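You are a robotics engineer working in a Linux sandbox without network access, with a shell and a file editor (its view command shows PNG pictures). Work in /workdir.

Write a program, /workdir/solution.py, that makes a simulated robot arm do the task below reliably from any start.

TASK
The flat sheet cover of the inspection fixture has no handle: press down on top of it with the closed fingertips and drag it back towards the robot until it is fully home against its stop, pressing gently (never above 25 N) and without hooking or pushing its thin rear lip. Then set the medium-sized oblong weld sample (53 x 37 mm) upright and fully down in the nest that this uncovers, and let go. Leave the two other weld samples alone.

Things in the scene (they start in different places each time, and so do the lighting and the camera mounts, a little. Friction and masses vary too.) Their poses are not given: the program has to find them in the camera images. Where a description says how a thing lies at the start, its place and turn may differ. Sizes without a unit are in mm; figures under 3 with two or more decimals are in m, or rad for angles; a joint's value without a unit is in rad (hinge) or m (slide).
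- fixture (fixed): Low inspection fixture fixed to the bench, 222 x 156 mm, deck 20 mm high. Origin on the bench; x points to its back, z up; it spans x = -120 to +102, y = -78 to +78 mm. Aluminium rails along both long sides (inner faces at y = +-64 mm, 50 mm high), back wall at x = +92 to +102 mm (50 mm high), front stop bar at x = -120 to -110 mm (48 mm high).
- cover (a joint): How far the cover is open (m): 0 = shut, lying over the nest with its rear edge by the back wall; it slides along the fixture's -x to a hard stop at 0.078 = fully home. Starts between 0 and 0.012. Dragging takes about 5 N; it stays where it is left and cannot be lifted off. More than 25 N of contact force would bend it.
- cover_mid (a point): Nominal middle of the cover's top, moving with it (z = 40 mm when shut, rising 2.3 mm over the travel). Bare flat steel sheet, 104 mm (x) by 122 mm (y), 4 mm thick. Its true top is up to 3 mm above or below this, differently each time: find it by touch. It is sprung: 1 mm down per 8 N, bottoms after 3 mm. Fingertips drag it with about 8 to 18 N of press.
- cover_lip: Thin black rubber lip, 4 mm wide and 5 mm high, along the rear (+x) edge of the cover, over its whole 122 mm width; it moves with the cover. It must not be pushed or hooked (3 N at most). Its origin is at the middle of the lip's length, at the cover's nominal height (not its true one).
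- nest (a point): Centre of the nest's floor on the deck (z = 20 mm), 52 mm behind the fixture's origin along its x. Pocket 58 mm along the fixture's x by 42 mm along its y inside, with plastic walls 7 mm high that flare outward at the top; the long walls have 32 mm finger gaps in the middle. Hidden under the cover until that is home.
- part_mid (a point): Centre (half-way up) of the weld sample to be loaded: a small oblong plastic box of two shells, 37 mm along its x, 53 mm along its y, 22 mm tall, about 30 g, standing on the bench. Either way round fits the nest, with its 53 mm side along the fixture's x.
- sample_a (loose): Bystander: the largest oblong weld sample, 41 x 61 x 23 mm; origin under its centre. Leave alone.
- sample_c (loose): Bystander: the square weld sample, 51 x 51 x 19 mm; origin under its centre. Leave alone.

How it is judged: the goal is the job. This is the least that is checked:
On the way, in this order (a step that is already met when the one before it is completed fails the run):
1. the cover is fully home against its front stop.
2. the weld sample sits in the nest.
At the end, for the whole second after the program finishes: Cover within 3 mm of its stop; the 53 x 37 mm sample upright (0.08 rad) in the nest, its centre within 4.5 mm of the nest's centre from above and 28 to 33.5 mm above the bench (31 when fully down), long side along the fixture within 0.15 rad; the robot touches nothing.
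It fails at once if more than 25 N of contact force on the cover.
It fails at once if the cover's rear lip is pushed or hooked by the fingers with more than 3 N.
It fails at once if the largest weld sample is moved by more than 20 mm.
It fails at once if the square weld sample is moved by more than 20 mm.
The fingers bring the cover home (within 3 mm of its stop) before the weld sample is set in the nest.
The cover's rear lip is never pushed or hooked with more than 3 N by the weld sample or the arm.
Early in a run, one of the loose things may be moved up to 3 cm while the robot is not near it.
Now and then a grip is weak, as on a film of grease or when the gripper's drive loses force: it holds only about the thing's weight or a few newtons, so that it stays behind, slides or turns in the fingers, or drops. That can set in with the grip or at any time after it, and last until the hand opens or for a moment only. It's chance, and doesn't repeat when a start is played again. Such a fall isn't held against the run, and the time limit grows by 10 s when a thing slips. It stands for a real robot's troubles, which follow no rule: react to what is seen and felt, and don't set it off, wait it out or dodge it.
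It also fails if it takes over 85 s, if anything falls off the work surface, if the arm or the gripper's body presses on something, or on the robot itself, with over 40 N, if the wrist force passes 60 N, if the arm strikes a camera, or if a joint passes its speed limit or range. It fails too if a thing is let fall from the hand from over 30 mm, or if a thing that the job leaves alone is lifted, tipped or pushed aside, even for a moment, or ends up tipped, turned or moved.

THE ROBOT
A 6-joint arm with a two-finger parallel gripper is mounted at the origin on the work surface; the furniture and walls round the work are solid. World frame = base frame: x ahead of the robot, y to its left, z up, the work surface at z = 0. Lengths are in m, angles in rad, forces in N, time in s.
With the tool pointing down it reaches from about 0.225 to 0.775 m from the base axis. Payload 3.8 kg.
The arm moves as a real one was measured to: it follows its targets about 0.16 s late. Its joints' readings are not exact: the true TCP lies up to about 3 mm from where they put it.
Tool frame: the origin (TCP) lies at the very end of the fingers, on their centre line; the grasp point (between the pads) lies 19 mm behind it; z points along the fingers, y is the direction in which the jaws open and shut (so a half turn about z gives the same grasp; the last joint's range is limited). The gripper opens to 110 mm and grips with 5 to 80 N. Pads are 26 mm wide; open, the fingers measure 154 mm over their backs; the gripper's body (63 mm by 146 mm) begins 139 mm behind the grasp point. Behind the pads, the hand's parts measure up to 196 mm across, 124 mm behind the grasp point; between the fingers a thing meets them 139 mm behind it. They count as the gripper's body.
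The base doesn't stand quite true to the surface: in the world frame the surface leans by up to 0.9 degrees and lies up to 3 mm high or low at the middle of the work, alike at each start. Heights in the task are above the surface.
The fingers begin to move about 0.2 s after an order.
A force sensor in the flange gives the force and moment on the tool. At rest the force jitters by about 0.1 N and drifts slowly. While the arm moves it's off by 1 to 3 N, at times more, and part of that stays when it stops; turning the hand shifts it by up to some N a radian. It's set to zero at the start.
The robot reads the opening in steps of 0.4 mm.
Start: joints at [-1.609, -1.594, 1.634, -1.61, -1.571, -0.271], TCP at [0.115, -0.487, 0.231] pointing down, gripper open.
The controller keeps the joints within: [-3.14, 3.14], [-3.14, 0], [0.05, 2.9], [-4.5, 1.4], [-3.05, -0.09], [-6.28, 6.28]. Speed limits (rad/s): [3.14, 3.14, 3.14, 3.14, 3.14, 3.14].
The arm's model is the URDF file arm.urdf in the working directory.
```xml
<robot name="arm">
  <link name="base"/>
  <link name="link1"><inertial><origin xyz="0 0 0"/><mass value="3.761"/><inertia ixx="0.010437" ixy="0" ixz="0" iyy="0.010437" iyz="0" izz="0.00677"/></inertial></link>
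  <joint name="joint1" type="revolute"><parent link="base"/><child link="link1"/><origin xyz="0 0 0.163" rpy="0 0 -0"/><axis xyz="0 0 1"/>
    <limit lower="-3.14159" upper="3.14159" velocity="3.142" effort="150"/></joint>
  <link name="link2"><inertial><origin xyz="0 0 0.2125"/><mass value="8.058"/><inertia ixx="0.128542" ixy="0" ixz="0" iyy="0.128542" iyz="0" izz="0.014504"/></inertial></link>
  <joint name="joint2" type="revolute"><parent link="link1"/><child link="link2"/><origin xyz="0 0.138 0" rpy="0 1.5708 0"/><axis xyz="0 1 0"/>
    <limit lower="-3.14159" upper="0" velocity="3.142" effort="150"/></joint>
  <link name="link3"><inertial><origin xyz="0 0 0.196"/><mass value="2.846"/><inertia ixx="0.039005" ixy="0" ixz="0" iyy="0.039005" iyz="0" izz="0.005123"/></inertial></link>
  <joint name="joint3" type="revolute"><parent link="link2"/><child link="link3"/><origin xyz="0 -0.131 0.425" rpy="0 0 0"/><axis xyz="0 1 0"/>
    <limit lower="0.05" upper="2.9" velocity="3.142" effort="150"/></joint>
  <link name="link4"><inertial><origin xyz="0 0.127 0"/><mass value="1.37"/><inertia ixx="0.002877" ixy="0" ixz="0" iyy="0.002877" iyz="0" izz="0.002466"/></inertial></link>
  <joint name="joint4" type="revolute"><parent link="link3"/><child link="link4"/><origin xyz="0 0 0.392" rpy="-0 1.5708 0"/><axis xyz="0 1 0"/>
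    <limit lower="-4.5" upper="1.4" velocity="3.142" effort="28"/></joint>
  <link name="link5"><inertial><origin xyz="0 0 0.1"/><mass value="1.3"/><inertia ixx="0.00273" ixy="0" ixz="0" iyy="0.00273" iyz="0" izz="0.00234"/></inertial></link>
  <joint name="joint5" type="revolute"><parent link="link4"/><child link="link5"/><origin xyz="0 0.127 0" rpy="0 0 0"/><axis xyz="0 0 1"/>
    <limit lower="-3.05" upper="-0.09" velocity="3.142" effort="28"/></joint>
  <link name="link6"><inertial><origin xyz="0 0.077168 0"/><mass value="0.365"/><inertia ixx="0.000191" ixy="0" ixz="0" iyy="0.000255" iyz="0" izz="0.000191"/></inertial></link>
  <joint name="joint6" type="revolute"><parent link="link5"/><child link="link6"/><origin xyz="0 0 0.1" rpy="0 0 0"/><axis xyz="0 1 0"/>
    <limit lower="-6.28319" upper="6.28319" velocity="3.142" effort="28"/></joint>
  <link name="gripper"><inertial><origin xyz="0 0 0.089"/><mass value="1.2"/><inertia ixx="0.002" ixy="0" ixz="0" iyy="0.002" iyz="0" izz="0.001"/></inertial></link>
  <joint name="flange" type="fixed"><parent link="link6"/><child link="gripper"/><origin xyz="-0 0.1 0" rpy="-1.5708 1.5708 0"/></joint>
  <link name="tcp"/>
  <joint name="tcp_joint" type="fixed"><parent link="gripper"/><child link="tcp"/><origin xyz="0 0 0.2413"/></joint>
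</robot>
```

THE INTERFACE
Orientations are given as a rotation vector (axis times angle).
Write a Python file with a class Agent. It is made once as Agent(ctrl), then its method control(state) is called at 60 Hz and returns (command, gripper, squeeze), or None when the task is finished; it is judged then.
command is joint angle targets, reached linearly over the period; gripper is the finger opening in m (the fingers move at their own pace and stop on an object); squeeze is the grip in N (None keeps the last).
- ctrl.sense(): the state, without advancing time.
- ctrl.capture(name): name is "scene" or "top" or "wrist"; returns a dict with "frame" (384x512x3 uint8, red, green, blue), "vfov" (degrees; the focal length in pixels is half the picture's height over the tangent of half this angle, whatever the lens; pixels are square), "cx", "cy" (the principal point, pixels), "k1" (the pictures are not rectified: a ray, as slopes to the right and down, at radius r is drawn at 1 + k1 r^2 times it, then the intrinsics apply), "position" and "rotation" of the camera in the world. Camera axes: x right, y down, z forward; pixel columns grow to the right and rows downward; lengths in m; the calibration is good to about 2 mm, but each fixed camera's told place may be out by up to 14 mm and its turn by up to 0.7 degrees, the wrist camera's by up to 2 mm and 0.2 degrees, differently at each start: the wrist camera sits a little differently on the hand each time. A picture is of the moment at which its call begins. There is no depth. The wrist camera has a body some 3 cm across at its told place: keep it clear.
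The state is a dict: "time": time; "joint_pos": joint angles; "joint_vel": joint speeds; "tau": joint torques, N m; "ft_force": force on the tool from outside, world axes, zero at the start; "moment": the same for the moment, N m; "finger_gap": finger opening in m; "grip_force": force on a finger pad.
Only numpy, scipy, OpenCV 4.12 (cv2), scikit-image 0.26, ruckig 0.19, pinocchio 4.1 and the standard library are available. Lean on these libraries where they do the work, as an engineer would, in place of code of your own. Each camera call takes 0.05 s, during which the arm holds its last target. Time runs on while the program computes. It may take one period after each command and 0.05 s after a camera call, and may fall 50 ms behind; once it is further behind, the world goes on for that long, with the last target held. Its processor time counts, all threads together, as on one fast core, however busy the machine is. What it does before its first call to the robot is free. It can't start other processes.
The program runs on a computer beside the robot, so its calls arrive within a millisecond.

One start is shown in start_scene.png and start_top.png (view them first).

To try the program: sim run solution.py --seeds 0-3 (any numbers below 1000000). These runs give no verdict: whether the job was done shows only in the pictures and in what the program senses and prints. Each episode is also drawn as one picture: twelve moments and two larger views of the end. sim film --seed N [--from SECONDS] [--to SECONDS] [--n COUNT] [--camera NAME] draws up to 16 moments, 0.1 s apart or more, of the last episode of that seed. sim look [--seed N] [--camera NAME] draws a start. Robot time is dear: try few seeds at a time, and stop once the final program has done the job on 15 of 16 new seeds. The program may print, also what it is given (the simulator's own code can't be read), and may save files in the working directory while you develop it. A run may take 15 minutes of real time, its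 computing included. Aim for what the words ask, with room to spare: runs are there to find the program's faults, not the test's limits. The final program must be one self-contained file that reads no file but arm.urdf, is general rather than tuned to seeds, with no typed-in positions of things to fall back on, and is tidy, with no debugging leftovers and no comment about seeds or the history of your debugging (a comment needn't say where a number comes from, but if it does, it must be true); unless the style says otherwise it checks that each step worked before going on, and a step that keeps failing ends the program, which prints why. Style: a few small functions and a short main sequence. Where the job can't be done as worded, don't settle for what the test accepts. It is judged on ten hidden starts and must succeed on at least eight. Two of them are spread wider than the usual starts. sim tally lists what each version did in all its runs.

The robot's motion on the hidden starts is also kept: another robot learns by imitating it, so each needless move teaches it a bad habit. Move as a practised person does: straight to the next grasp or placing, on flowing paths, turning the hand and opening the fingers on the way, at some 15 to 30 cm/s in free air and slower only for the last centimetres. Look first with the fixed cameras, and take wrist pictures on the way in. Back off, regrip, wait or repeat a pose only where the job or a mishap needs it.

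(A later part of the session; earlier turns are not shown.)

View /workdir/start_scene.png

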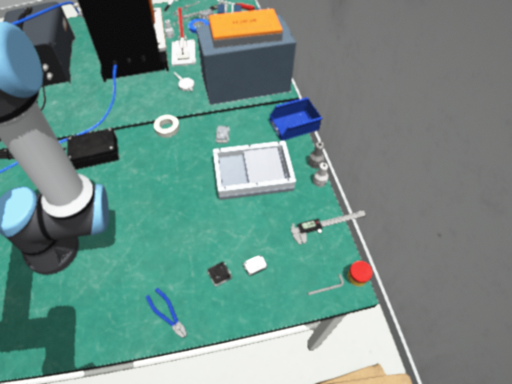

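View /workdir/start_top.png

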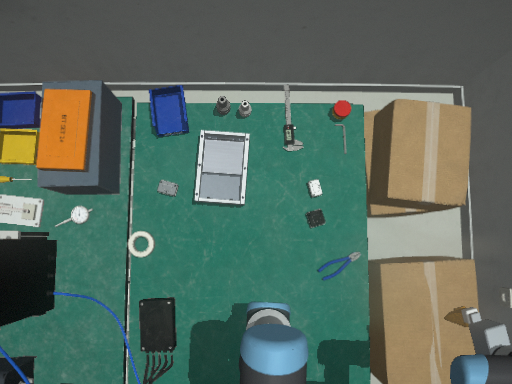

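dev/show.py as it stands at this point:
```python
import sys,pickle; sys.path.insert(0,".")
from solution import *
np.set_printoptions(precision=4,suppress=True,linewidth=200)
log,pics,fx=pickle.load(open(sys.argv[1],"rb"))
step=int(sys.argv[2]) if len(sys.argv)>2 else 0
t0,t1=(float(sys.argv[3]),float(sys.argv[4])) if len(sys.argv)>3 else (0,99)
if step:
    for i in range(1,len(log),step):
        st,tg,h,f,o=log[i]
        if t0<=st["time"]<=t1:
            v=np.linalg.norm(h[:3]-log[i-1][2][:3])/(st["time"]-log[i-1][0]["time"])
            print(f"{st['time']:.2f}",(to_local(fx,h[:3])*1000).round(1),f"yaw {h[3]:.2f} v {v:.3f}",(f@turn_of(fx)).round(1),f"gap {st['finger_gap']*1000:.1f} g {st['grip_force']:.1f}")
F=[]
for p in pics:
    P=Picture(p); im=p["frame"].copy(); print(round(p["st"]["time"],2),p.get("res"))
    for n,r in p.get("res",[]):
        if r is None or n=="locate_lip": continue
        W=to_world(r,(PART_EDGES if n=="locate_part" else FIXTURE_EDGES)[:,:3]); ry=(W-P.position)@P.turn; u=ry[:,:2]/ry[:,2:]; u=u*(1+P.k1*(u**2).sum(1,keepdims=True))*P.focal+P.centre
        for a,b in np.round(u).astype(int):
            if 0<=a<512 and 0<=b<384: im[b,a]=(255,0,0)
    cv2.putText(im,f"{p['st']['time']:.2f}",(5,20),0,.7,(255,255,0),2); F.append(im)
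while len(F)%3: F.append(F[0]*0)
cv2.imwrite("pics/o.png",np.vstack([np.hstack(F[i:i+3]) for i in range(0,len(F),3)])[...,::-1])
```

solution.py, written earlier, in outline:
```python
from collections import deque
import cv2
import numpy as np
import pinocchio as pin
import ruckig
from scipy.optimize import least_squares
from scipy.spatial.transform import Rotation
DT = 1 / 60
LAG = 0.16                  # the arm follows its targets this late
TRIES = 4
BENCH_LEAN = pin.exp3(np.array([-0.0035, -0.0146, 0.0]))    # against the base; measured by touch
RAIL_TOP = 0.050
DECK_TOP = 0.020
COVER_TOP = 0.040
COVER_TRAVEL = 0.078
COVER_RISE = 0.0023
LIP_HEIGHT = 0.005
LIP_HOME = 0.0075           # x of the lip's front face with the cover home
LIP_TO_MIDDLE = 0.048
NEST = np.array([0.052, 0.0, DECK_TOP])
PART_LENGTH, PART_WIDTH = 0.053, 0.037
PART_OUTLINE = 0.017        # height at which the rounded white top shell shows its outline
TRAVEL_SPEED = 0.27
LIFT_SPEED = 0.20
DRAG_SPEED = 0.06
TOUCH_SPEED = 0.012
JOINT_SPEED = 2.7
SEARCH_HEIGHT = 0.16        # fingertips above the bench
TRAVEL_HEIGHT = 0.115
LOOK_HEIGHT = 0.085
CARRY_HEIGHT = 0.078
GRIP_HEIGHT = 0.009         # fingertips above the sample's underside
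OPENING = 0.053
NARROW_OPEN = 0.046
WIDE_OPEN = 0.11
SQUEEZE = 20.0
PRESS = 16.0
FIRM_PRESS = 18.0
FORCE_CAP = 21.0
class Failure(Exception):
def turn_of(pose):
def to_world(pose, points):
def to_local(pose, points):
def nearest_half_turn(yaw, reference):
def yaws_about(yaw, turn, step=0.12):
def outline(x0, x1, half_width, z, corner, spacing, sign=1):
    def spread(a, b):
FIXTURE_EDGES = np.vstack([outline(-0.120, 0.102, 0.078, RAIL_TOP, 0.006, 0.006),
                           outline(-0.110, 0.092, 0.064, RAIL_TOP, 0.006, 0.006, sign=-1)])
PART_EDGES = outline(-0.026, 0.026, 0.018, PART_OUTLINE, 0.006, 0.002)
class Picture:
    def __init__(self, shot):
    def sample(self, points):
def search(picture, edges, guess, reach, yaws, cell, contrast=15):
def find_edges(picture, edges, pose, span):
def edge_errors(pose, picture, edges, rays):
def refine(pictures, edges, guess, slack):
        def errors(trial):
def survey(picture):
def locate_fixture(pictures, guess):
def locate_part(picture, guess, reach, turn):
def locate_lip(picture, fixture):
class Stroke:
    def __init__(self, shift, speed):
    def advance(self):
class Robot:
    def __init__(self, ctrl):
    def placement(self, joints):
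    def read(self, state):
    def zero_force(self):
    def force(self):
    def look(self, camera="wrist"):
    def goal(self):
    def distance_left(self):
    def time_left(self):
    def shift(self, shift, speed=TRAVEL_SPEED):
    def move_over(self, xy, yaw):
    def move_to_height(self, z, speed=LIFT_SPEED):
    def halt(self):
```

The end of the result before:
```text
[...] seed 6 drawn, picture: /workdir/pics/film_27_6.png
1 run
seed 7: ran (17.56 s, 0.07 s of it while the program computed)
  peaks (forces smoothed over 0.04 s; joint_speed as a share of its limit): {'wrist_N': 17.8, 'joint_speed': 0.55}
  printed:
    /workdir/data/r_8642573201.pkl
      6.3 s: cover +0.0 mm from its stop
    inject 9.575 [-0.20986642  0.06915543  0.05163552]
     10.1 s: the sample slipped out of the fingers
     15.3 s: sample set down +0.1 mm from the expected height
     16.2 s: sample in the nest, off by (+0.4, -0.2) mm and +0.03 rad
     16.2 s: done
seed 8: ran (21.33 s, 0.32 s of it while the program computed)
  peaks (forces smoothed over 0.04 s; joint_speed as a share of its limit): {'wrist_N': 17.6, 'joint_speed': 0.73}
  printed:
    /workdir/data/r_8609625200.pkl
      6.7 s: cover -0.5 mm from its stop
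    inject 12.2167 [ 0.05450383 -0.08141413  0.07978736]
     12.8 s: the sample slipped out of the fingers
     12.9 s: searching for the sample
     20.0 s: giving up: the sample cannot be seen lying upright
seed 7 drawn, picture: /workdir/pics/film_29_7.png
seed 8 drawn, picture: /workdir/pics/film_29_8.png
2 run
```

```bash
cd /workdir; python3 dev/show.py data/r_8609625200.pkl 8 12.2 21; cp pics/o.png pics/o8.png; python3 dev/show.py data/r_9102093142.pkl 5 12.2 17
```

View /workdir/pics/o.png

View /workdir/pics/o8.png

```text
12.28 [ 54.5 -63.6  79.9] yaw 0.15 v 0.266 [5.4 1.5 0.4] gap 35.0 g 20.0
12.47 [ 54.4 -24.3  80.1] yaw 0.15 v 0.141 [6.2 1.7 0.9] gap 38.9 g 0.0
12.60 [54.  -9.6 79.4] yaw 0.15 v 0.091 [5.3 1.3 0.4] gap 40.8 g 0.0
12.73 [53.6 -2.5 73.1] yaw 0.15 v 0.077 [6.1 1.6 0.6] gap 36.2 g 0.0
12.87 [52.8 -0.8 67.6] yaw 0.15 v 0.031 [ 5.4  1.  -0.6] gap 3.8 g 0.0
13.05 [53.5 -1.6 73.8] yaw 0.15 v 0.040 [ 5.8  1.  -1.4] gap 26.6 g 0.0
13.18 [53.6 -2.1 83. ] yaw 0.15 v 0.096 [ 5.8  1.2 -1.4] gap 65.4 g 0.0
13.32 [54.  -2.3 99.9] yaw 0.15 v 0.149 [ 6.   2.  -0.4] gap 105.5 g 0.0
13.45 [ 54.5  -2.5 123. ] yaw 0.15 v 0.181 [5.4 1.2 0.3] gap 109.7 g 0.0
13.58 [ 55.   -2.6 144.6] yaw 0.15 v 0.137 [5.6 1.2 0.7] gap 110.1 g 0.0
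13.87 [ 54.9  -2.7 159.3] yaw 0.15 v 0.004 [ 5.7  1.8 -0. ] gap 110.1 g 0.0
14.00 [ 55.   -2.5 159.8] yaw 0.15 v 0.005 [ 5.5  1.4 -0.4] gap 110.1 g 0.0
14.13 [ 58.4  -0.3 159.9] yaw 0.17 v 0.060 [4.2 1.1 0. ] gap 110.1 g 0.0
14.27 [ 70.7   7.9 160.1] yaw 0.24 v 0.153 [5.  1.  0.2] gap 110.1 g 0.0
14.40 [ 93.3  22.9 160.1] yaw 0.36 v 0.235 [6.  2.3 0. ] gap 110.1 g 0.0
14.53 [121.5  41.8 159.9] yaw 0.51 v 0.264 [7.  3.  0.2] gap 110.1 g 0.0
14.67 [151.1  61.8 159.6] yaw 0.68 v 0.270 [ 6.8  3.6 -0. ] gap 110.1 g 0.0
14.80 [181.   82.  159.4] yaw 0.84 v 0.270 [ 7.7  5.3 -1. ] gap 110.1 g 0.0
14.93 [211.1 102.4 159.3] yaw 1.00 v 0.274 [ 7.1  5.1 -0. ] gap 110.1 g 0.0
15.07 [241.7 122.7 159.5] yaw 1.17 v 0.278 [7.2 6.7 0.1] gap 110.1 g 0.0
15.20 [267.  140.  158.5] yaw 1.31 v 0.137 [11.   8.7  0.8] gap 110.1 g 0.0
15.33 [259.4 147.4 147.8] yaw 1.38 v 0.157 [ 7.5  8.9 -0.6] gap 110.1 g 0.0
15.47 [239.7 148.4 138.5] yaw 1.41 v 0.150 [5.5 8.6 0.2] gap 110.1 g 0.0
15.60 [227.4 148.3 133. ] yaw 1.43 v 0.081 [ 6.4  8.6 -0.3] gap 110.1 g 0.0
15.73 [222.2 148.4 130.3] yaw 1.43 v 0.018 [ 7.1  8.2 -0.1] gap 110.1 g 0.0
15.87 [221.1 148.9 129.2] yaw 1.44 v 0.008 [7.5 7.8 0.6] gap 110.1 g 0.0
16.00 [220.9 149.4 128.6] yaw 1.45 v 0.006 [ 7.5  8.3 -0.2] gap 110.1 g 0.0
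16.13 [220.9 149.9 128.2] yaw 1.45 v 0.004 [ 6.9  8.  -0.1] gap 110.1 g 0.0
16.27 [220.9 150.5 127.8] yaw 1.46 v 0.006 [6.7 7.9 0.4] gap 110.1 g 0.0
16.40 [220.9 151.  127.4] yaw 1.47 v 0.007 [6.7 8.2 0.3] gap 110.1 g 0.0
16.53 [220.9 151.5 127. ] yaw 1.47 v 0.003 [6.7 8.5 0.3] gap 110.1 g 0.0
16.67 [221.  152.  126.6] yaw 1.48 v 0.002 [7.1 8.5 0.1] gap 110.1 g 0.0
16.80 [221.  152.5 126.3] yaw 1.48 v 0.003 [6.7 8.7 0.5] gap 110.1 g 0.0
16.93 [221.  153.  125.9] yaw 1.49 v 0.007 [6.7 8.5 0.4] gap 110.1 g 0.0
17.07 [221.  153.5 125.5] yaw 1.49 v 0.005 [6.9 8.5 0.5] gap 110.1 g 0.0
17.20 [221.  153.9 125.2] yaw 1.50 v 0.005 [6.7 8.9 0.4] gap 110.1 g 0.0
17.33 [221.1 154.4 124.9] yaw 1.50 v 0.004 [6.9 8.6 0.2] gap 110.1 g 0.0
17.47 [221.1 154.8 124.6] yaw 1.51 v 0.004 [6.6 8.5 0.1] gap 110.1 g 0.0
17.60 [221.1 155.2 124.2] yaw 1.51 v 0.004 [6.3 8.7 0.3] gap 110.1 g 0.0
17.73 [221.1 155.7 124. ] yaw 1.52 v 0.005 [ 6.5  8.9 -0.1] gap 110.1 g 0.0
17.87 [221.1 156.1 123.6] yaw 1.52 v 0.005 [6.5 8.6 0. ] gap 110.1 g 0.0
18.00 [221.1 156.5 123.4] yaw 1.53 v 0.005 [6.8 8.4 0.2] gap 110.1 g 0.0
18.13 [221.1 156.9 123. ] yaw 1.53 v 0.004 [6.7 8.5 0.1] gap 110.1 g 0.0
18.27 [221.1 157.3 122.8] yaw 1.53 v 0.003 [ 7.   8.5 -0. ] gap 110.1 g 0.0
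18.40 [221.2 157.6 122.5] yaw 1.54 v 0.002 [ 7.2  8.7 -0.1] gap 110.1 g 0.0
18.53 [221.2 158.  122.2] yaw 1.54 v 0.005 [6.7 8.6 0.2] gap 110.1 g 0.0
18.67 [221.2 158.3 122. ] yaw 1.55 v 0.004 [ 6.9  8.5 -0. ] gap 110.1 g 0.0
18.80 [221.2 158.7 121.7] yaw 1.55 v 0.004 [6.6 8.8 0.1] gap 110.1 g 0.0
18.93 [221.2 159.  121.5] yaw 1.55 v 0.001 [6.4 8.9 0.1] gap 110.1 g 0.0
19.07 [221.2 159.4 121.2] yaw 1.56 v 0.004 [6.2 8.8 0.2] gap 110.1 g 0.0
19.20 [221.2 159.7 121. ] yaw 1.56 v 0.002 [6.1 8.7 0.2] gap 110.1 g 0.0
19.33 [221.2 160.  120.7] yaw 1.56 v 0.003 [6.5 8.9 0.2] gap 110.1 g 0.0
19.47 [221.2 160.3 120.5] yaw 1.57 v 0.003 [6.4 9.  0.6] gap 110.1 g 0.0
19.60 [221.2 160.6 120.3] yaw 1.57 v 0.004 [6.5 9.2 0.2] gap 110.1 g 0.0
19.73 [221.2 160.9 120.1] yaw 1.57 v 0.003 [6.2 9.3 0.5] gap 110.1 g 0.0
0.0 None
3.18 [('locate_fixture', array([ 0.5314,  0.1552, -0.003 ,  0.1591]))]
3.85 [('locate_fixture', array([ 0.5304,  0.1543, -0.0017,  0.1579])), ('locate_lip', array(0.079))]
6.73 [('locate_lip', array(0.007))]
6.78 None
8.97 [('locate_part', array([ 0.5692, -0.2435,  0.0003, -1.0603]))]
10.22 [('locate_part', array([ 0.5688, -0.2422,  0.0003, -1.0553]))]
12.35 [('locate_part', array([0.5899, 0.1171, 0.0702, 0.1633]))]
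12.87 [('locate_part', None)]
13.7 [('locate_part', array([ 0.5749,  0.1628, -0.0009,  0.2025])), ('locate_part', None), ('locate_part', None)]
13.8 None
19.85 [('locate_part', None), ('locate_part', None), ('locate_part', None)]
19.98 None
12.25 [ 61.3 -27.8  80.4] yaw -0.07 v 0.214 [ 0.6  3.6 -1.1] gap 35.0 g 20.0
12.33 [ 57.9 -16.5  80.5] yaw -0.07 v 0.120 [ 1.1  2.7 -0.5] gap 35.0 g 20.0
12.42 [55.5 -8.3 80. ] yaw -0.06 v 0.089 [ 0.3  3.2 -0.2] gap 35.0 g 20.0
12.50 [53.9 -2.9 77.5] yaw -0.06 v 0.070 [0.8 3.3 0.3] gap 39.3 g 0.0
12.58 [53.1 -0.4 72.1] yaw -0.06 v 0.079 [ 0.8  2.8 -0.1] gap 40.8 g 0.0
12.67 [52.7  0.6 64.9] yaw -0.06 v 0.092 [ 0.2  2.4 -0.2] gap 40.8 g 0.0
12.75 [52.5  0.9 56.9] yaw -0.06 v 0.097 [ 0.2  2.4 -0.5] gap 21.2 g 0.0
12.83 [51.8  1.  55.5] yaw -0.06 v 0.031 [ 0.1  2.9 -1.8] gap 3.8 g 0.0
12.92 [52.2  1.  59. ] yaw -0.06 v 0.042 [ 0.6  2.9 -0.8] gap 0.8 g 0.0
13.05 [52.5  1.  65.7] yaw -0.06 v 0.049 [ 1.   2.4 -1.8] gap 36.6 g 0.0
13.13 [52.5  0.9 70.8] yaw -0.06 v 0.074 [ 1.1  2.9 -1.5] gap 47.4 g 0.0
13.22 [52.7  0.8 78.4] yaw -0.06 v 0.102 [ 1.   3.  -1.6] gap 57.0 g 0.0
13.30 [53.   0.8 88. ] yaw -0.06 v 0.125 [ 0.6  1.9 -1.9] gap 85.1 g 0.0
13.38 [53.2  0.7 99.7] yaw -0.06 v 0.155 [ 0.4  2.3 -1.6] gap 105.5 g 0.0
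13.47 [ 53.5   0.7 113.9] yaw -0.06 v 0.179 [ 0.3  2.2 -1.6] gap 109.3 g 0.0
13.55 [ 53.9   0.7 128.9] yaw -0.06 v 0.179 [ 0.5  2.9 -1.1] gap 109.7 g 0.0
13.63 [ 54.2   0.6 142.3] yaw -0.06 v 0.146 [ 1.   3.  -0.5] gap 110.1 g 0.0
13.72 [ 54.3   0.6 151.7] yaw -0.06 v 0.090 [ 0.7  2.4 -0.5] gap 110.1 g 0.0
13.85 [ 54.2   0.6 158.3] yaw -0.06 v 0.024 [ 0.8  2.4 -0.3] gap 110.1 g 0.0
13.93 [ 54.1   0.6 159.3] yaw -0.06 v 0.007 [ 0.8  2.4 -1. ] gap 110.1 g 0.0
14.02 [ 53.7  -0.  159. ] yaw -0.06 v 0.022 [ 0.9  2.7 -0.8] gap 110.1 g 0.0
14.10 [ 52.8  -1.4 155.7] yaw -0.06 v 0.060 [0.4 2.8 0.2] gap 110.1 g 0.0
14.18 [ 51.9  -2.7 148.1] yaw -0.06 v 0.117 [0.8 2.7 1.1] gap 110.1 g 0.0
14.27 [ 51.4  -3.3 136.1] yaw -0.06 v 0.160 [0.8 2.1 0.1] gap 110.1 g 0.0
14.35 [ 51.   -3.5 121.6] yaw -0.06 v 0.179 [ 0.5  2.7 -0.2] gap 110.1 g 0.0
14.43 [ 50.5  -3.6 107.5] yaw -0.06 v 0.158 [ 0.1  3.3 -1.4] gap 110.1 g 0.0
14.52 [50.1 -3.6 96.4] yaw -0.06 v 0.113 [ 0.7  2.7 -1.2] gap 110.1 g 0.0
14.65 [49.8 -3.6 87.6] yaw -0.06 v 0.034 [ 0.5 -0.  -0.3] gap 110.1 g 0.0
14.73 [49.9 -3.5 85.8] yaw -0.06 v 0.018 [ 0.5 -0.2  0.4] gap 110.1 g 0.0
14.82 [49.9 -3.  83.6] yaw -0.05 v 0.037 [ 0.1 -0.3  1. ] gap 105.1 g 0.0
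14.90 [49.6 -2.2 78.6] yaw -0.04 v 0.079 [0.1 0.4 1.2] gap 77.8 g 0.0
14.98 [49.4 -1.7 70.5] yaw -0.03 v 0.109 [-0.3 -0.4  0.6] gap 57.4 g 0.0
15.07 [49.1 -1.5 60.7] yaw -0.03 v 0.121 [ 0.2 -0.3  0.7] gap 53.9 g 0.0
15.15 [48.9 -1.4 50.4] yaw -0.03 v 0.123 [0.6 0.8 0.1] gap 53.1 g 0.0
15.23 [48.6 -1.4 40.8] yaw -0.03 v 0.105 [ 0.7  0.1 -0.3] gap 53.1 g 0.0
15.32 [48.4 -1.4 34.2] yaw -0.03 v 0.062 [ 0.4 -0.4 -0.7] gap 53.1 g 0.0
15.40 [48.3 -1.3 31. ] yaw -0.03 v 0.027 [ 0.5  0.6 -0.2] gap 53.1 g 0.0
15.48 [48.3 -1.3 29.7] yaw -0.03 v 0.009 [ 0.1  0.1 -0.2] gap 53.1 g 0.0
15.57 [48.4 -1.3 29.3] yaw -0.03 v 0.003 [0.1 0.1 0.1] gap 51.6 g 0.0
15.70 [48.4 -1.2 29.1] yaw -0.03 v 0.002 [-0.3  1.4  1.2] gap 35.4 g 19.9
15.78 [48.4 -1.2 29.1] yaw -0.03 v 0.003 [-0.3  0.8  1.3] gap 35.4 g 19.9
15.87 [48.3 -1.2 29.5] yaw -0.03 v 0.011 [ 0.5  0.8 -0.4] gap 37.0 g 2.4
15.95 [48.3 -1.3 32.2] yaw -0.03 v 0.048 [-0.3 -0.3 -1.3] gap 37.0 g 0.7
16.03 [48.3 -1.4 38.7] yaw -0.03 v 0.097 [-0.3 -0.2 -0.8] gap 37.0 g 0.6
16.17 [49.1 -1.3 54.6] yaw -0.03 v 0.114 [-0.4 -0.3  0.9] gap 12.3 g 0.0
16.25 [49.5 -1.2 62.6] yaw -0.03 v 0.092 [ 0.2 -0.3  0.1] gap 1.9 g 0.0
0.0 None
2.87 [('locate_fixture', array([ 0.4516,  0.1193, -0.0034, -0.0732]))]
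3.55 [('locate_fixture', array([ 0.4513,  0.1188, -0.0021, -0.0726])), ('locate_lip', array(0.0835))]
6.43 [('locate_lip', array(0.0075))]
6.48 None
8.82 [('locate_part', array([ 0.5868, -0.2807,  0.0013,  0.5305]))]
10.07 [('locate_part', array([ 0.5877, -0.2817,  0.0013,  0.5251]))]
12.18 [('locate_part', array([ 0.5125,  0.0718,  0.0702, -0.0805]))]
12.93 [('locate_part', None)]
13.77 [('locate_part', array([ 0.495 ,  0.1137, -0.0013, -0.0756])), ('locate_part', array([ 0.4996,  0.1119,  0.0186, -0.0583]))]
14.53 [('locate_part', array([ 0.499 ,  0.1141,  0.0186, -0.0299]))]
15.63 [('locate_part', array([ 0.4978,  0.1134,  0.0186, -0.0326]))]
16.08 [('locate_part', None)]
16.32 [('locate_part', array([0.5265, 0.1143, 0.0186, 0.0543]))]
```

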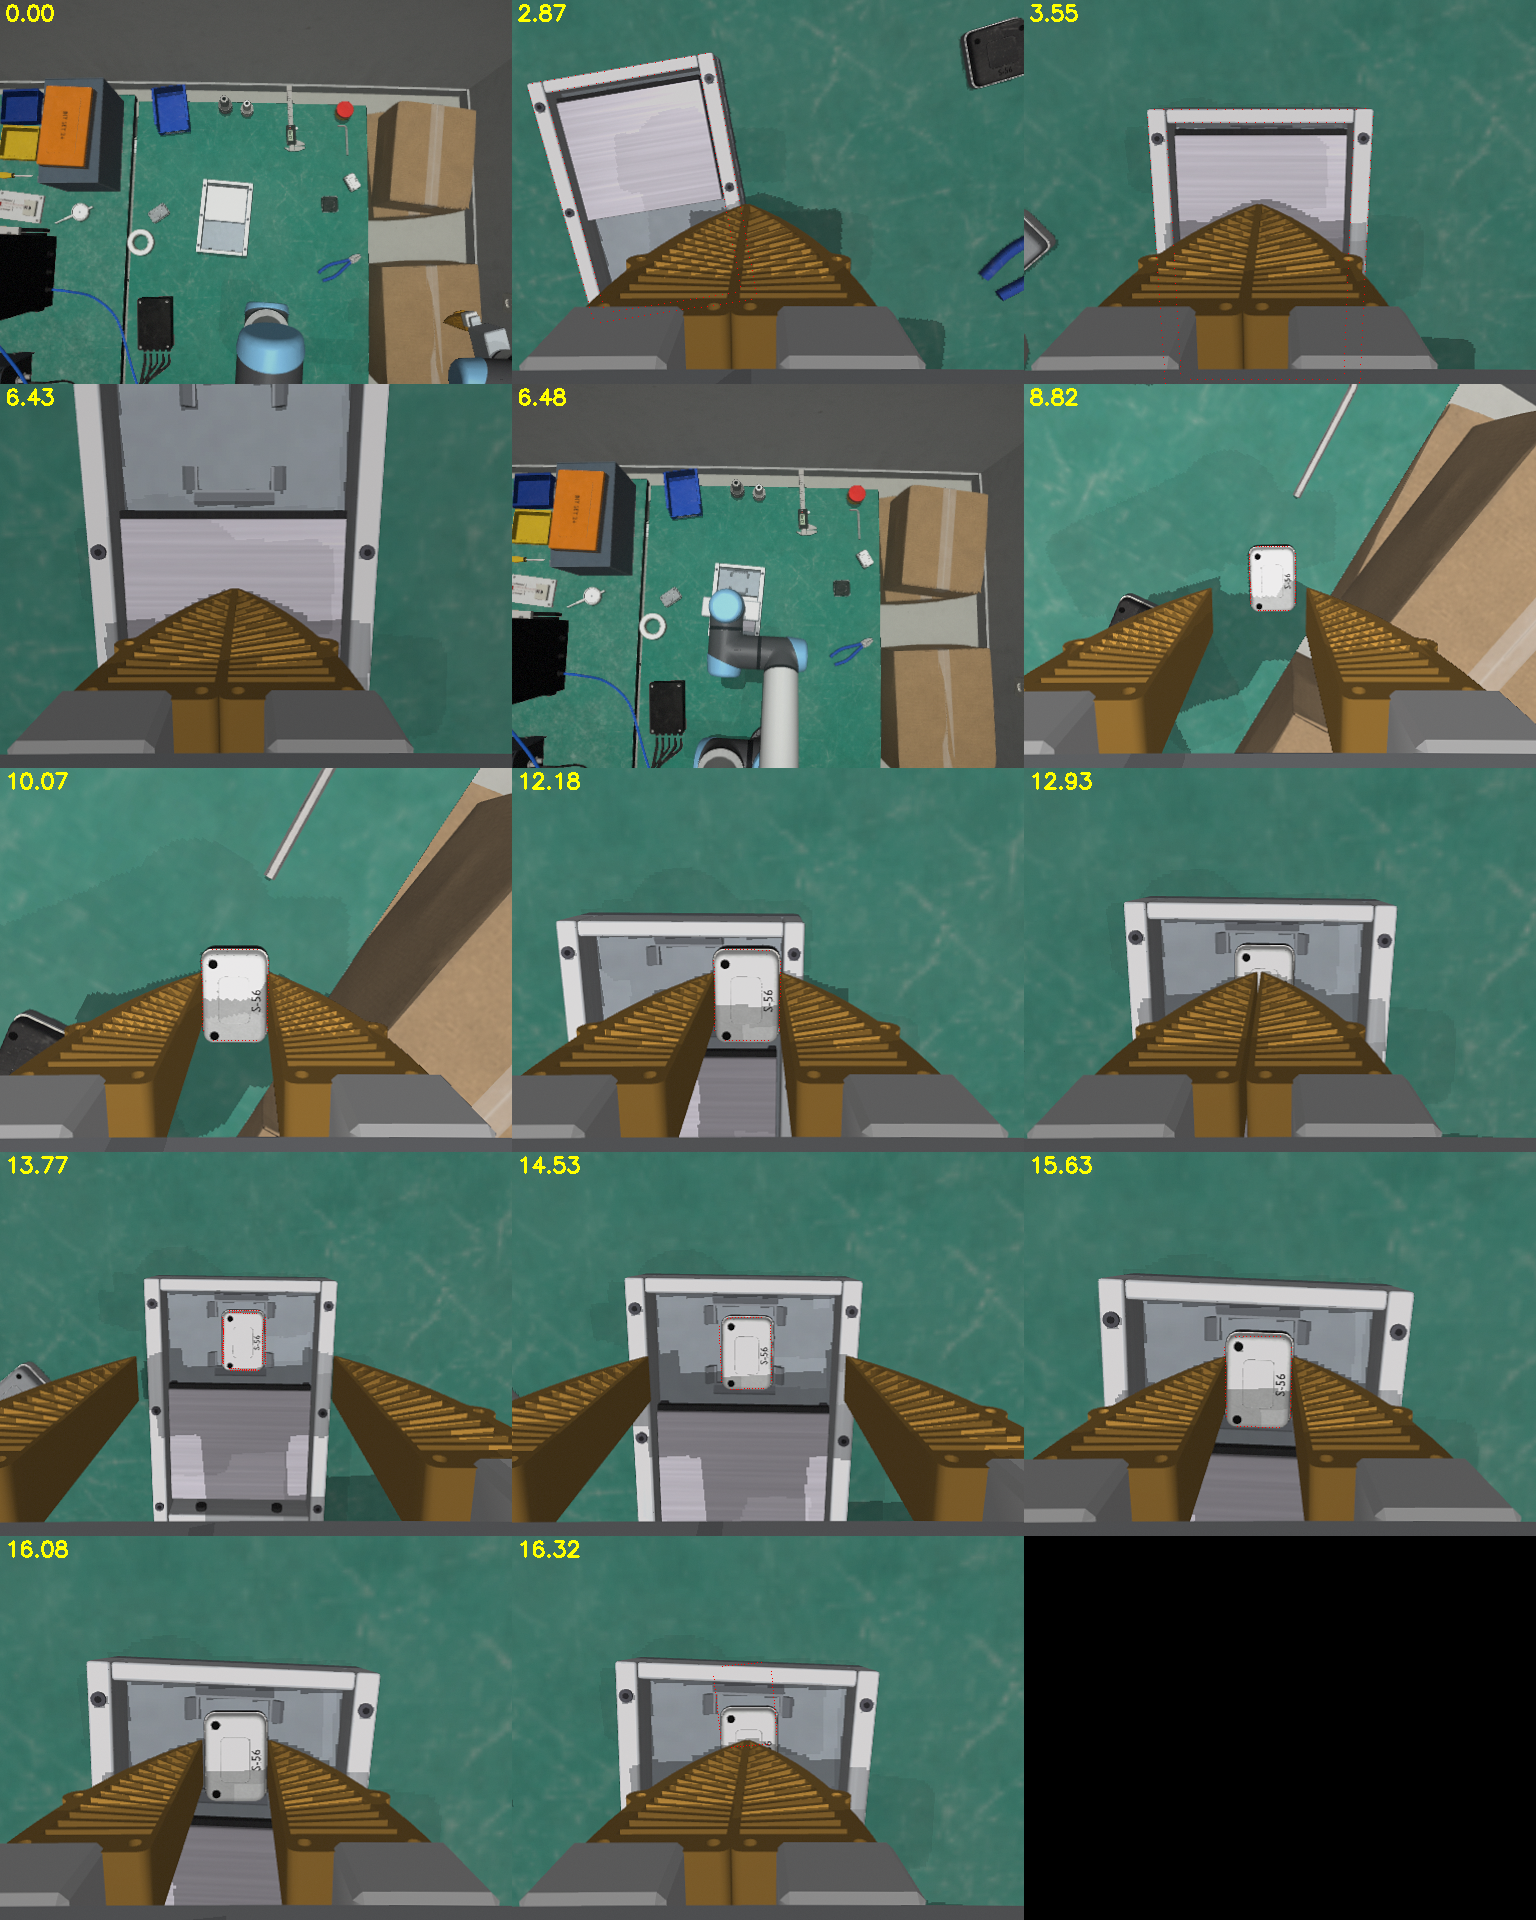

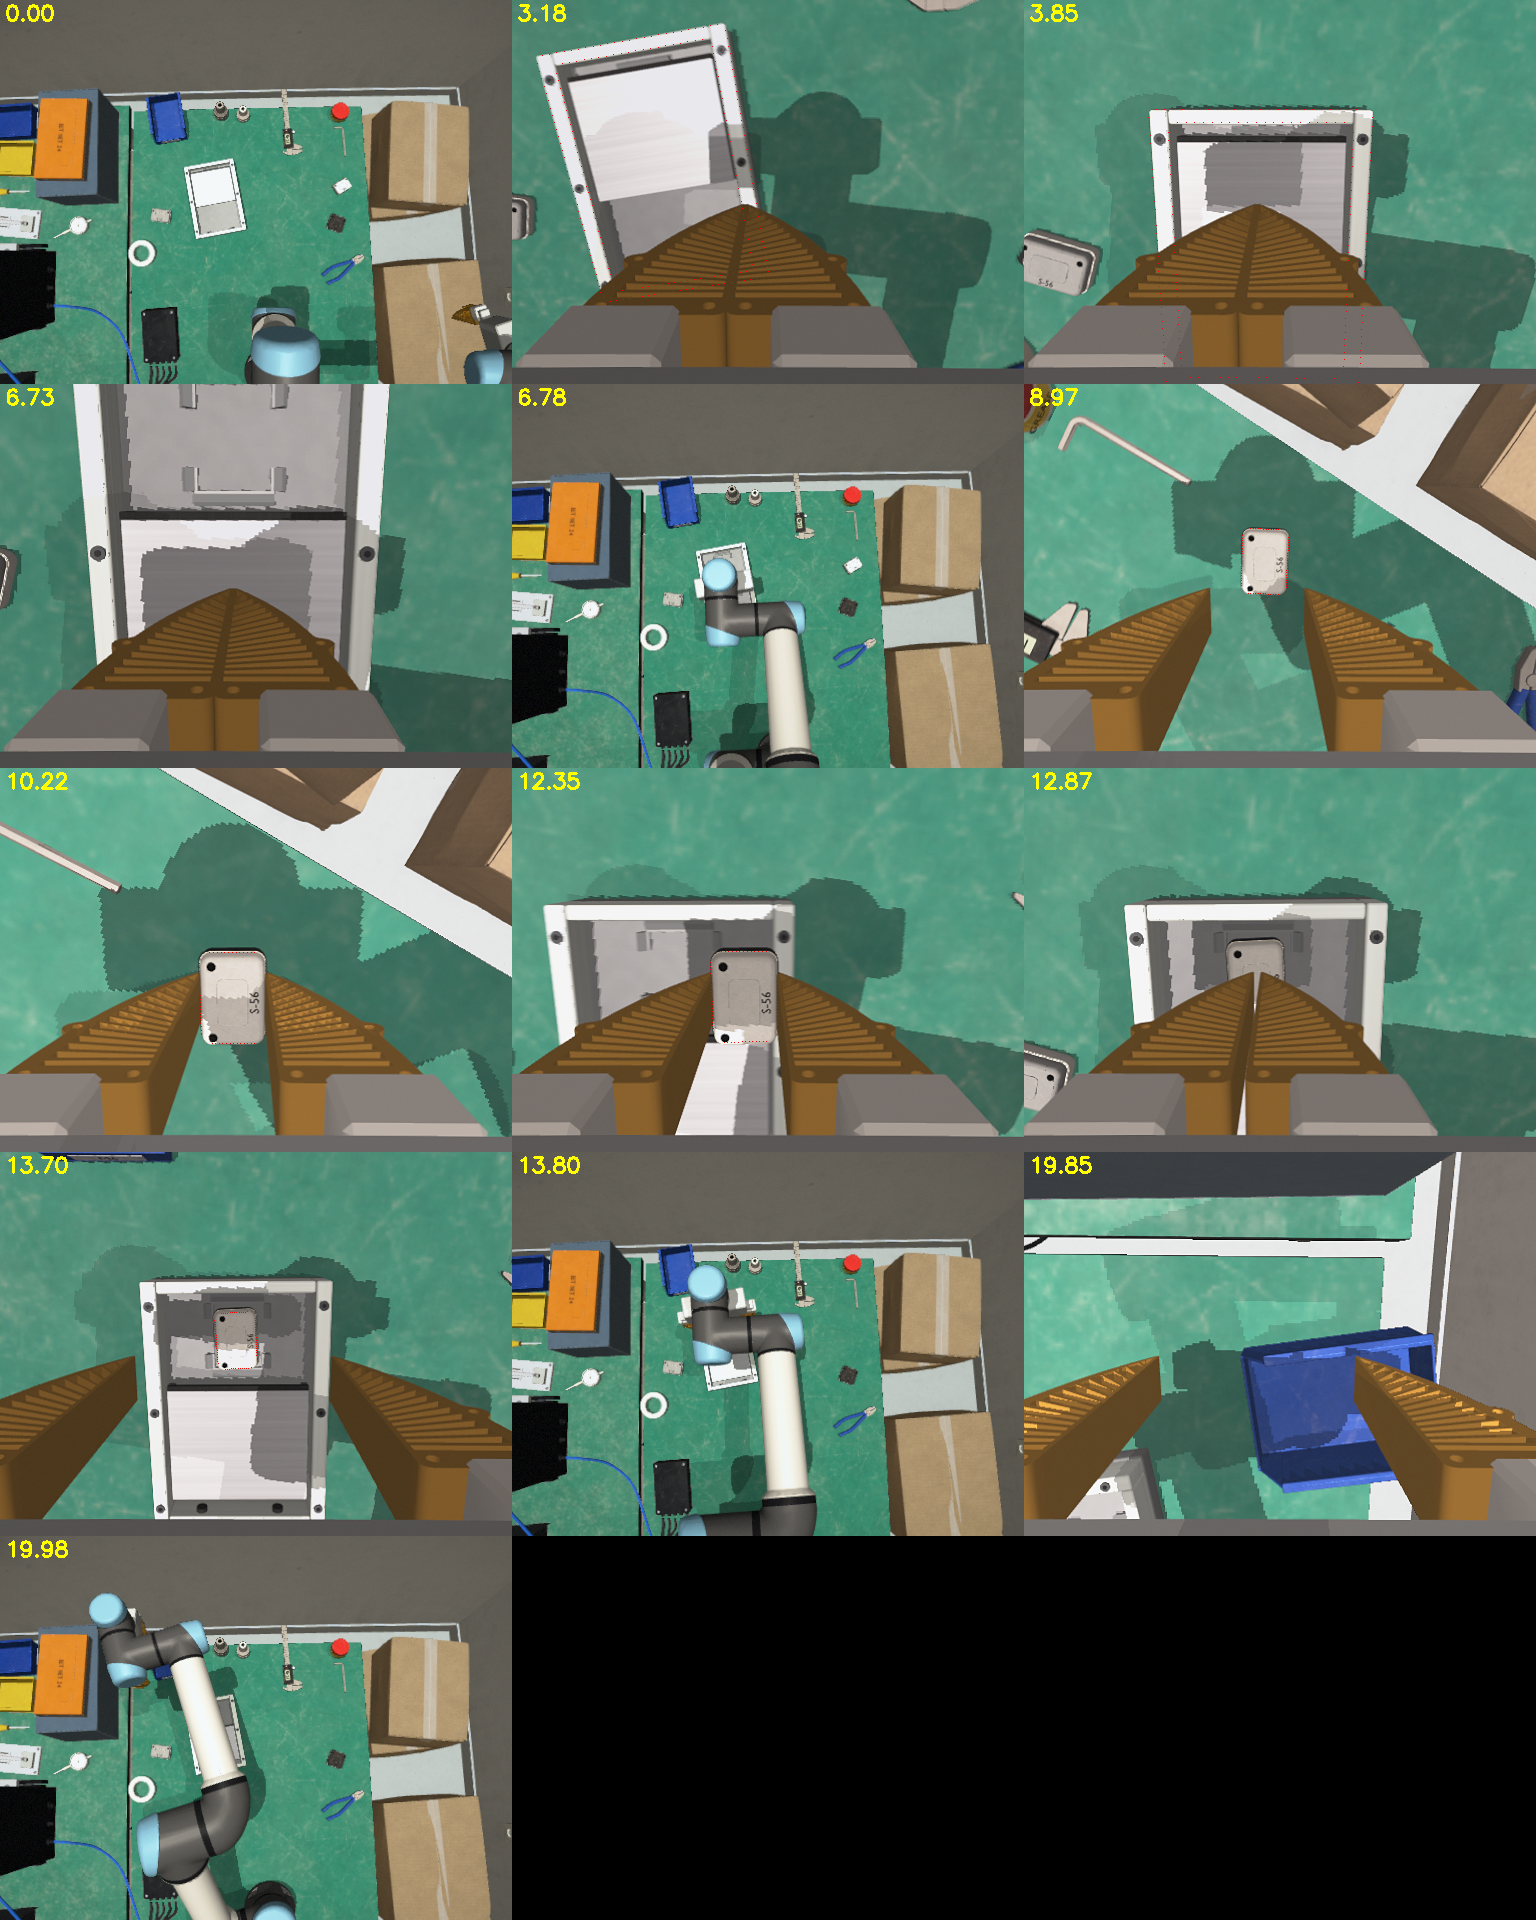

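```bash
cd /workdir; cat > dev/sc.py <<'E'
import sys,glob,pickle; sys.path.insert(0,".")
from solution import *
np.set_printoptions(precision=2,suppress=True,linewidth=200)
rows=[]
for f in glob.glob("data/r_*.pkl"):
    log,pics,fx=pickle.load(open(f,"rb"))
    for p in pics:
        P=Picture(p)
        for n,r in p.get("res",[]):
            if n=="locate_part" and r is not None:
                s=search(P,PART_EDGES,r,.002,[r[3]],.002)[1]
                e,ry=find_edges(P,PART_EDGES,r,.0025); m=np.abs(edge_errors(r,P,e,ry))
                sh=refine([P],PART_EDGES,r,(.01,.01,1e-5,1))[1]
                rows.append((round(s,2),round(len(e)/len(PART_EDGES),2),round(sh.min(),2),round(np.median(m),2),f[-14:],round(p["st"]["time"],1)))
rows.sort(); print(len(rows))
for r in rows[:12]: print(*r)
print(); 
for r in sorted(rows,key=lambda r:r[1])[:6]: print(*r)
E
python3 dev/sc.py; sed -n '/# Finding the sample/,$p' solution.py
```

```text
54
0.42 0.62 0.52 0.83 9102093142.pkl 16.3
0.45 0.94 0.71 0.42 5270486039.pkl 17.1
0.45 0.97 0.85 0.42 2674306858.pkl 10.6
0.48 1.0 1.0 0.42 5225882687.pkl 13.7
0.5 0.79 0.24 0.63 9102093142.pkl 13.8
0.51 0.88 0.57 0.83 9102093142.pkl 14.5
0.51 0.99 0.62 0.63 6098278150.pkl 19.6
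0.52 1.0 0.76 0.83 2674996478.pkl 12.3
0.52 1.0 0.9 0.42 8642573201.pkl 16.2
0.53 0.99 0.92 0.21 8609625200.pkl 13.7
0.53 1.0 1.0 0.42 2671179737.pkl 13.7
0.53 1.0 1.0 0.62 6098278150.pkl 17.3

0.42 0.62 0.52 0.83 9102093142.pkl 16.3
0.5 0.79 0.24 0.63 9102093142.pkl 13.8
0.68 0.85 0.38 0.42 9102093142.pkl 15.6
0.51 0.88 0.57 0.83 9102093142.pkl 14.5
0.65 0.91 1.0 0.21 8642573201.pkl 10.5
0.64 0.93 1.0 0.42 9102093142.pkl 13.8
    # Finding the sample.

    def glance_at_part(self, reach, turn):
        """Follow the sample with the top camera if it has moved, unless the arm hides it."""
        pose, score = search(self.robot.look("top"), PART_EDGES, self.part + self.top_error,
                             reach, yaws_about(self.part[3], turn), 0.003)
        if score > 0.62:
            self.part = pose - self.top_error

    def support(self, point):
        """Height above the bench of what lies under a point."""
        x, y, _ = to_local(self.fixture, point[:3])
        if abs(y) > 0.078 or not -0.120 < x < 0.102:
            return 0.0
        return DECK_TOP if x > self.lip else COVER_TOP + COVER_RISE

    def see_part(self, reach, turn, anywhere=False):
        """Look for the sample near where it was last known, on that surface or on any."""
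        picture = self.robot.look()
        levels = (0.0, DECK_TOP, COVER_TOP + COVER_RISE) if anywhere else (self.support(self.part),)
        for z in levels:
            guess = np.r_[self.part[:2], self.height(z, self.part), self.part[3]]
            pose = locate_part(picture, guess, reach, turn)
            if pose is not None and self.support(pose) == z:
                self.part = pose
                return True
        return False

    def aim_at_part(self):
        self.robot.move_over(self.part, nearest_half_turn(self.part[3], self.fixture[3]))

    def reach_part(self):
        """Travel over the sample with the fingers opening, and find it while starting down."""
        robot = self.robot
        robot.opening = OPENING
        self.aim_at_part()
        yield from until(lambda: robot.time_left() < 0.3)
        robot.move_to_height(self.height(LOOK_HEIGHT, self.part))
        yield from until(lambda: robot.distance_left() < 0.012)
        if not self.see_part(0.045, 0.6):
            yield from self.search_for_part()

    def search_for_part(self):
        """Look from higher up with the fingers out of the way, then ask the top camera."""
        robot = self.robot
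        self.note("searching for the sample")
        robot.opening = WIDE_OPEN
        robot.move_to_height(self.height(SEARCH_HEIGHT, robot.hand))
        for _ in range(2):
            yield from settle(robot, 0.005)
            if self.see_part(0.12, np.pi / 2, anywhere=True):
                self.aim_at_part()
                robot.move_to_height(self.height(LOOK_HEIGHT, self.part))
                yield from settle(robot, 0.01)
                self.see_part(0.015, 0.2)
                return
            self.glance_at_part(0.3, np.pi / 2)
            self.aim_at_part()
        raise Failure("the sample cannot be seen lying upright")

    def is_seated(self):
        offset = to_local(self.fixture, self.part[:3]) - NEST
        twist = nearest_half_turn(self.part[3], self.fixture[3]) - self.fixture[3]
        if np.abs(offset[:2]).max() > 0.0032 or abs(twist) > 0.12:
            return False
        self.note(f"sample in the nest, off by ({1000 * offset[0]:+.1f}, {1000 * offset[1]:+.1f}) mm"
                  f" and {twist:+.2f} rad")
        return True

    # Handling the sample.

    def opening_for_part(self):
        """The widest opening at which the tapered fingers miss the fixture's walls and the lip."""
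        floor = self.support(self.part)
        thickness = 0.004 + (RAIL_TOP - floor - GRIP_HEIGHT) / 3
        back, front = (0.092, self.lip + 0.006) if floor == DECK_TOP else (self.lip - 0.002, -0.110)
        for opening in np.linspace(OPENING, NARROW_OPEN, 3):
            corners = [(x, side * (opening / 2 + y), 0.0) for side in (-1, 1)
                       for x in (-0.013, 0.0, 0.013) for y in (0.0, thickness)]
            x, y, _ = to_local(self.fixture, to_world(self.part, corners)).T
            outside = (np.abs(y) > 0.078) | (x < -0.120) | (x > 0.102)
            inside = (np.abs(y) < 0.064) & (x > front) & (x < back)
            if (inside if floor else outside).all():
                return opening
        raise Failure("the sample lies too close to a wall or the lip for the fingers")

    def holding(self):
        return abs(self.robot.state["finger_gap"] - PART_WIDTH) < 0.005

    def close_fingers(self):
        """Close on the sample, and take hold afresh if the grip feels weak."""
        robot = self.robot
        opening = robot.opening
        for last in (False, True):
            robot.opening = 0.0
            if (yield from until(lambda: robot.state["grip_force"] > 0.7 * SQUEEZE, 0.7)) or last:
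                return self.holding()
            self.note("the grip feels weak")
            robot.opening = opening
            yield from until(lambda: robot.state["finger_gap"] > opening - 0.003, 0.7)

    def grasp_part(self):
        robot = self.robot
        robot.opening = self.opening_for_part()
        robot.move_over(self.part, nearest_half_turn(self.part[3], robot.goal()[3]))
        yield from until(lambda: np.linalg.norm((robot.goal() - robot.target) * [1, 1, 0, 0.04]) < 0.015)
        robot.move_to_height(self.part[2] + GRIP_HEIGHT, 0.13)
        robot.zero_force()
        while robot.hand[2] > robot.goal()[2] + 0.004:
            if robot.force()[2] > 7:
                self.note("the fingers met something on the way down")
                robot.halt()
                return False
            yield
        if (yield from self.close_fingers()):
            return True
        self.note("the fingers did not close on the sample")
        return False

    def see_grip(self, grip):
        """The sample's pose relative to the hand; `grip` if it cannot be made out."""
        picture = self.robot.look()
        hand = self.robot.hand
        pose = locate_part(picture, np.r_[to_world(hand, grip[:3]), hand[3]], 0.012, 0.0)
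        return grip if pose is None else np.r_[to_local(hand, pose[:3]), pose[3] - hand[3]]

    def seat(self, grip):
        """The hand's pose that puts the sample on the nest's floor."""
        yaw = nearest_half_turn(self.fixture[3], self.robot.goal()[3]) - grip[3]
        return np.r_[to_world(np.r_[to_world(self.fixture, NEST), yaw], -grip[:3]), yaw]

    def carry_part(self, grip):
        """Lift and swing in over the side rail, so that the sample does not pass over the lip."""
        robot = self.robot
        yield from self.rise(CARRY_HEIGHT, clear=min(self.support(self.part) + 0.035, 0.065))
        way = self.seat(grip) - robot.goal()
        along, across, _ = turn_of(self.fixture).T
        lead = max(way[:3] @ along, 0.0) if abs(way[:3] @ across) > 0.05 else 0.0
        turn = robot.shift([0.0, 0.0, 0.0, way[3]])
        if lead > 0.02:
            stroke = robot.shift(np.r_[lead * along, 0.0], 0.18)
            yield from until(lambda: stroke.time_left < 0.75)
        stroke = robot.move_over(self.seat(grip), robot.goal()[3])
        yield from until(lambda: stroke.time_left < 0.25 and turn.time_left < 0.45)

    def lower_part(self, seat):
        """Lower until the sample bears; if that is early, press harder to level it or guide it in."""
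        robot = self.robot
        robot.move_over(seat, seat[3])
        descent = robot.move_to_height(seat[2] + 0.007, 0.10)
        yield from until(lambda: descent.time_left < LAG)
        robot.zero_force()
        while robot.hand[2] > seat[2] - 0.004:
            if robot.force()[2] > (3.0 if robot.hand[2] < seat[2] + 0.003 else 10.0):
                break
            self.bear_down(PRESS)
            yield
        robot.halt()
        self.note(f"sample set down {1000 * (robot.hand[2] - seat[2]):+.1f} mm from the expected height")

    def place_part(self):
        grip = self.see_grip(np.array([0.0, 0.0, self.part[2] - self.robot.hand[2], 0.0]))
        yield from self.carry_part(grip)
        yield from self.lower_part(self.seat(self.see_grip(grip)))

    def watch_grip(self, motion):
        """Run a motion, and stop it if the sample leaves the fingers; says if it got through."""
        for _ in motion:
            yield
            if not self.holding():
                self.note("the sample slipped out of the fingers")
                self.robot.halt()
                return False
        return True

    def let_go(self):
        robot = self.robot
        self.part = np.r_[robot.hand[:2], self.part[2], robot.hand[3]]
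        robot.opening = NARROW_OPEN
        yield from until(lambda: not self.holding(), 1.0)
        yield from self.rise(LOOK_HEIGHT, clear=RAIL_TOP + 0.015)

    def load_part(self):
        """One try at loading the sample from wherever it lies; says if it is in the nest."""
        yield from self.reach_part()
        if self.is_seated():
            return True
        placed = (yield from self.grasp_part()) and (yield from self.watch_grip(self.place_part()))
        yield from self.let_go()
        if not placed:
            return False
        yield from settle(self.robot, 0.008)
        return self.see_part(0.02, 0.3) and self.is_seated()


class Agent:
    def __init__(self, ctrl):
        self.robot = Robot(ctrl)
        self.job = Job(self.robot)
        self.steps = self.job.run()

    def control(self, state):
        self.robot.read(state)
        try:
            next(self.steps)
        except StopIteration:
            self.job.note("done")
            return None
        except Failure as failure:
            self.job.note(f"giving up: {failure}")
            return None
        return self.robot.step(), self.robot.opening, SQUEEZE
```

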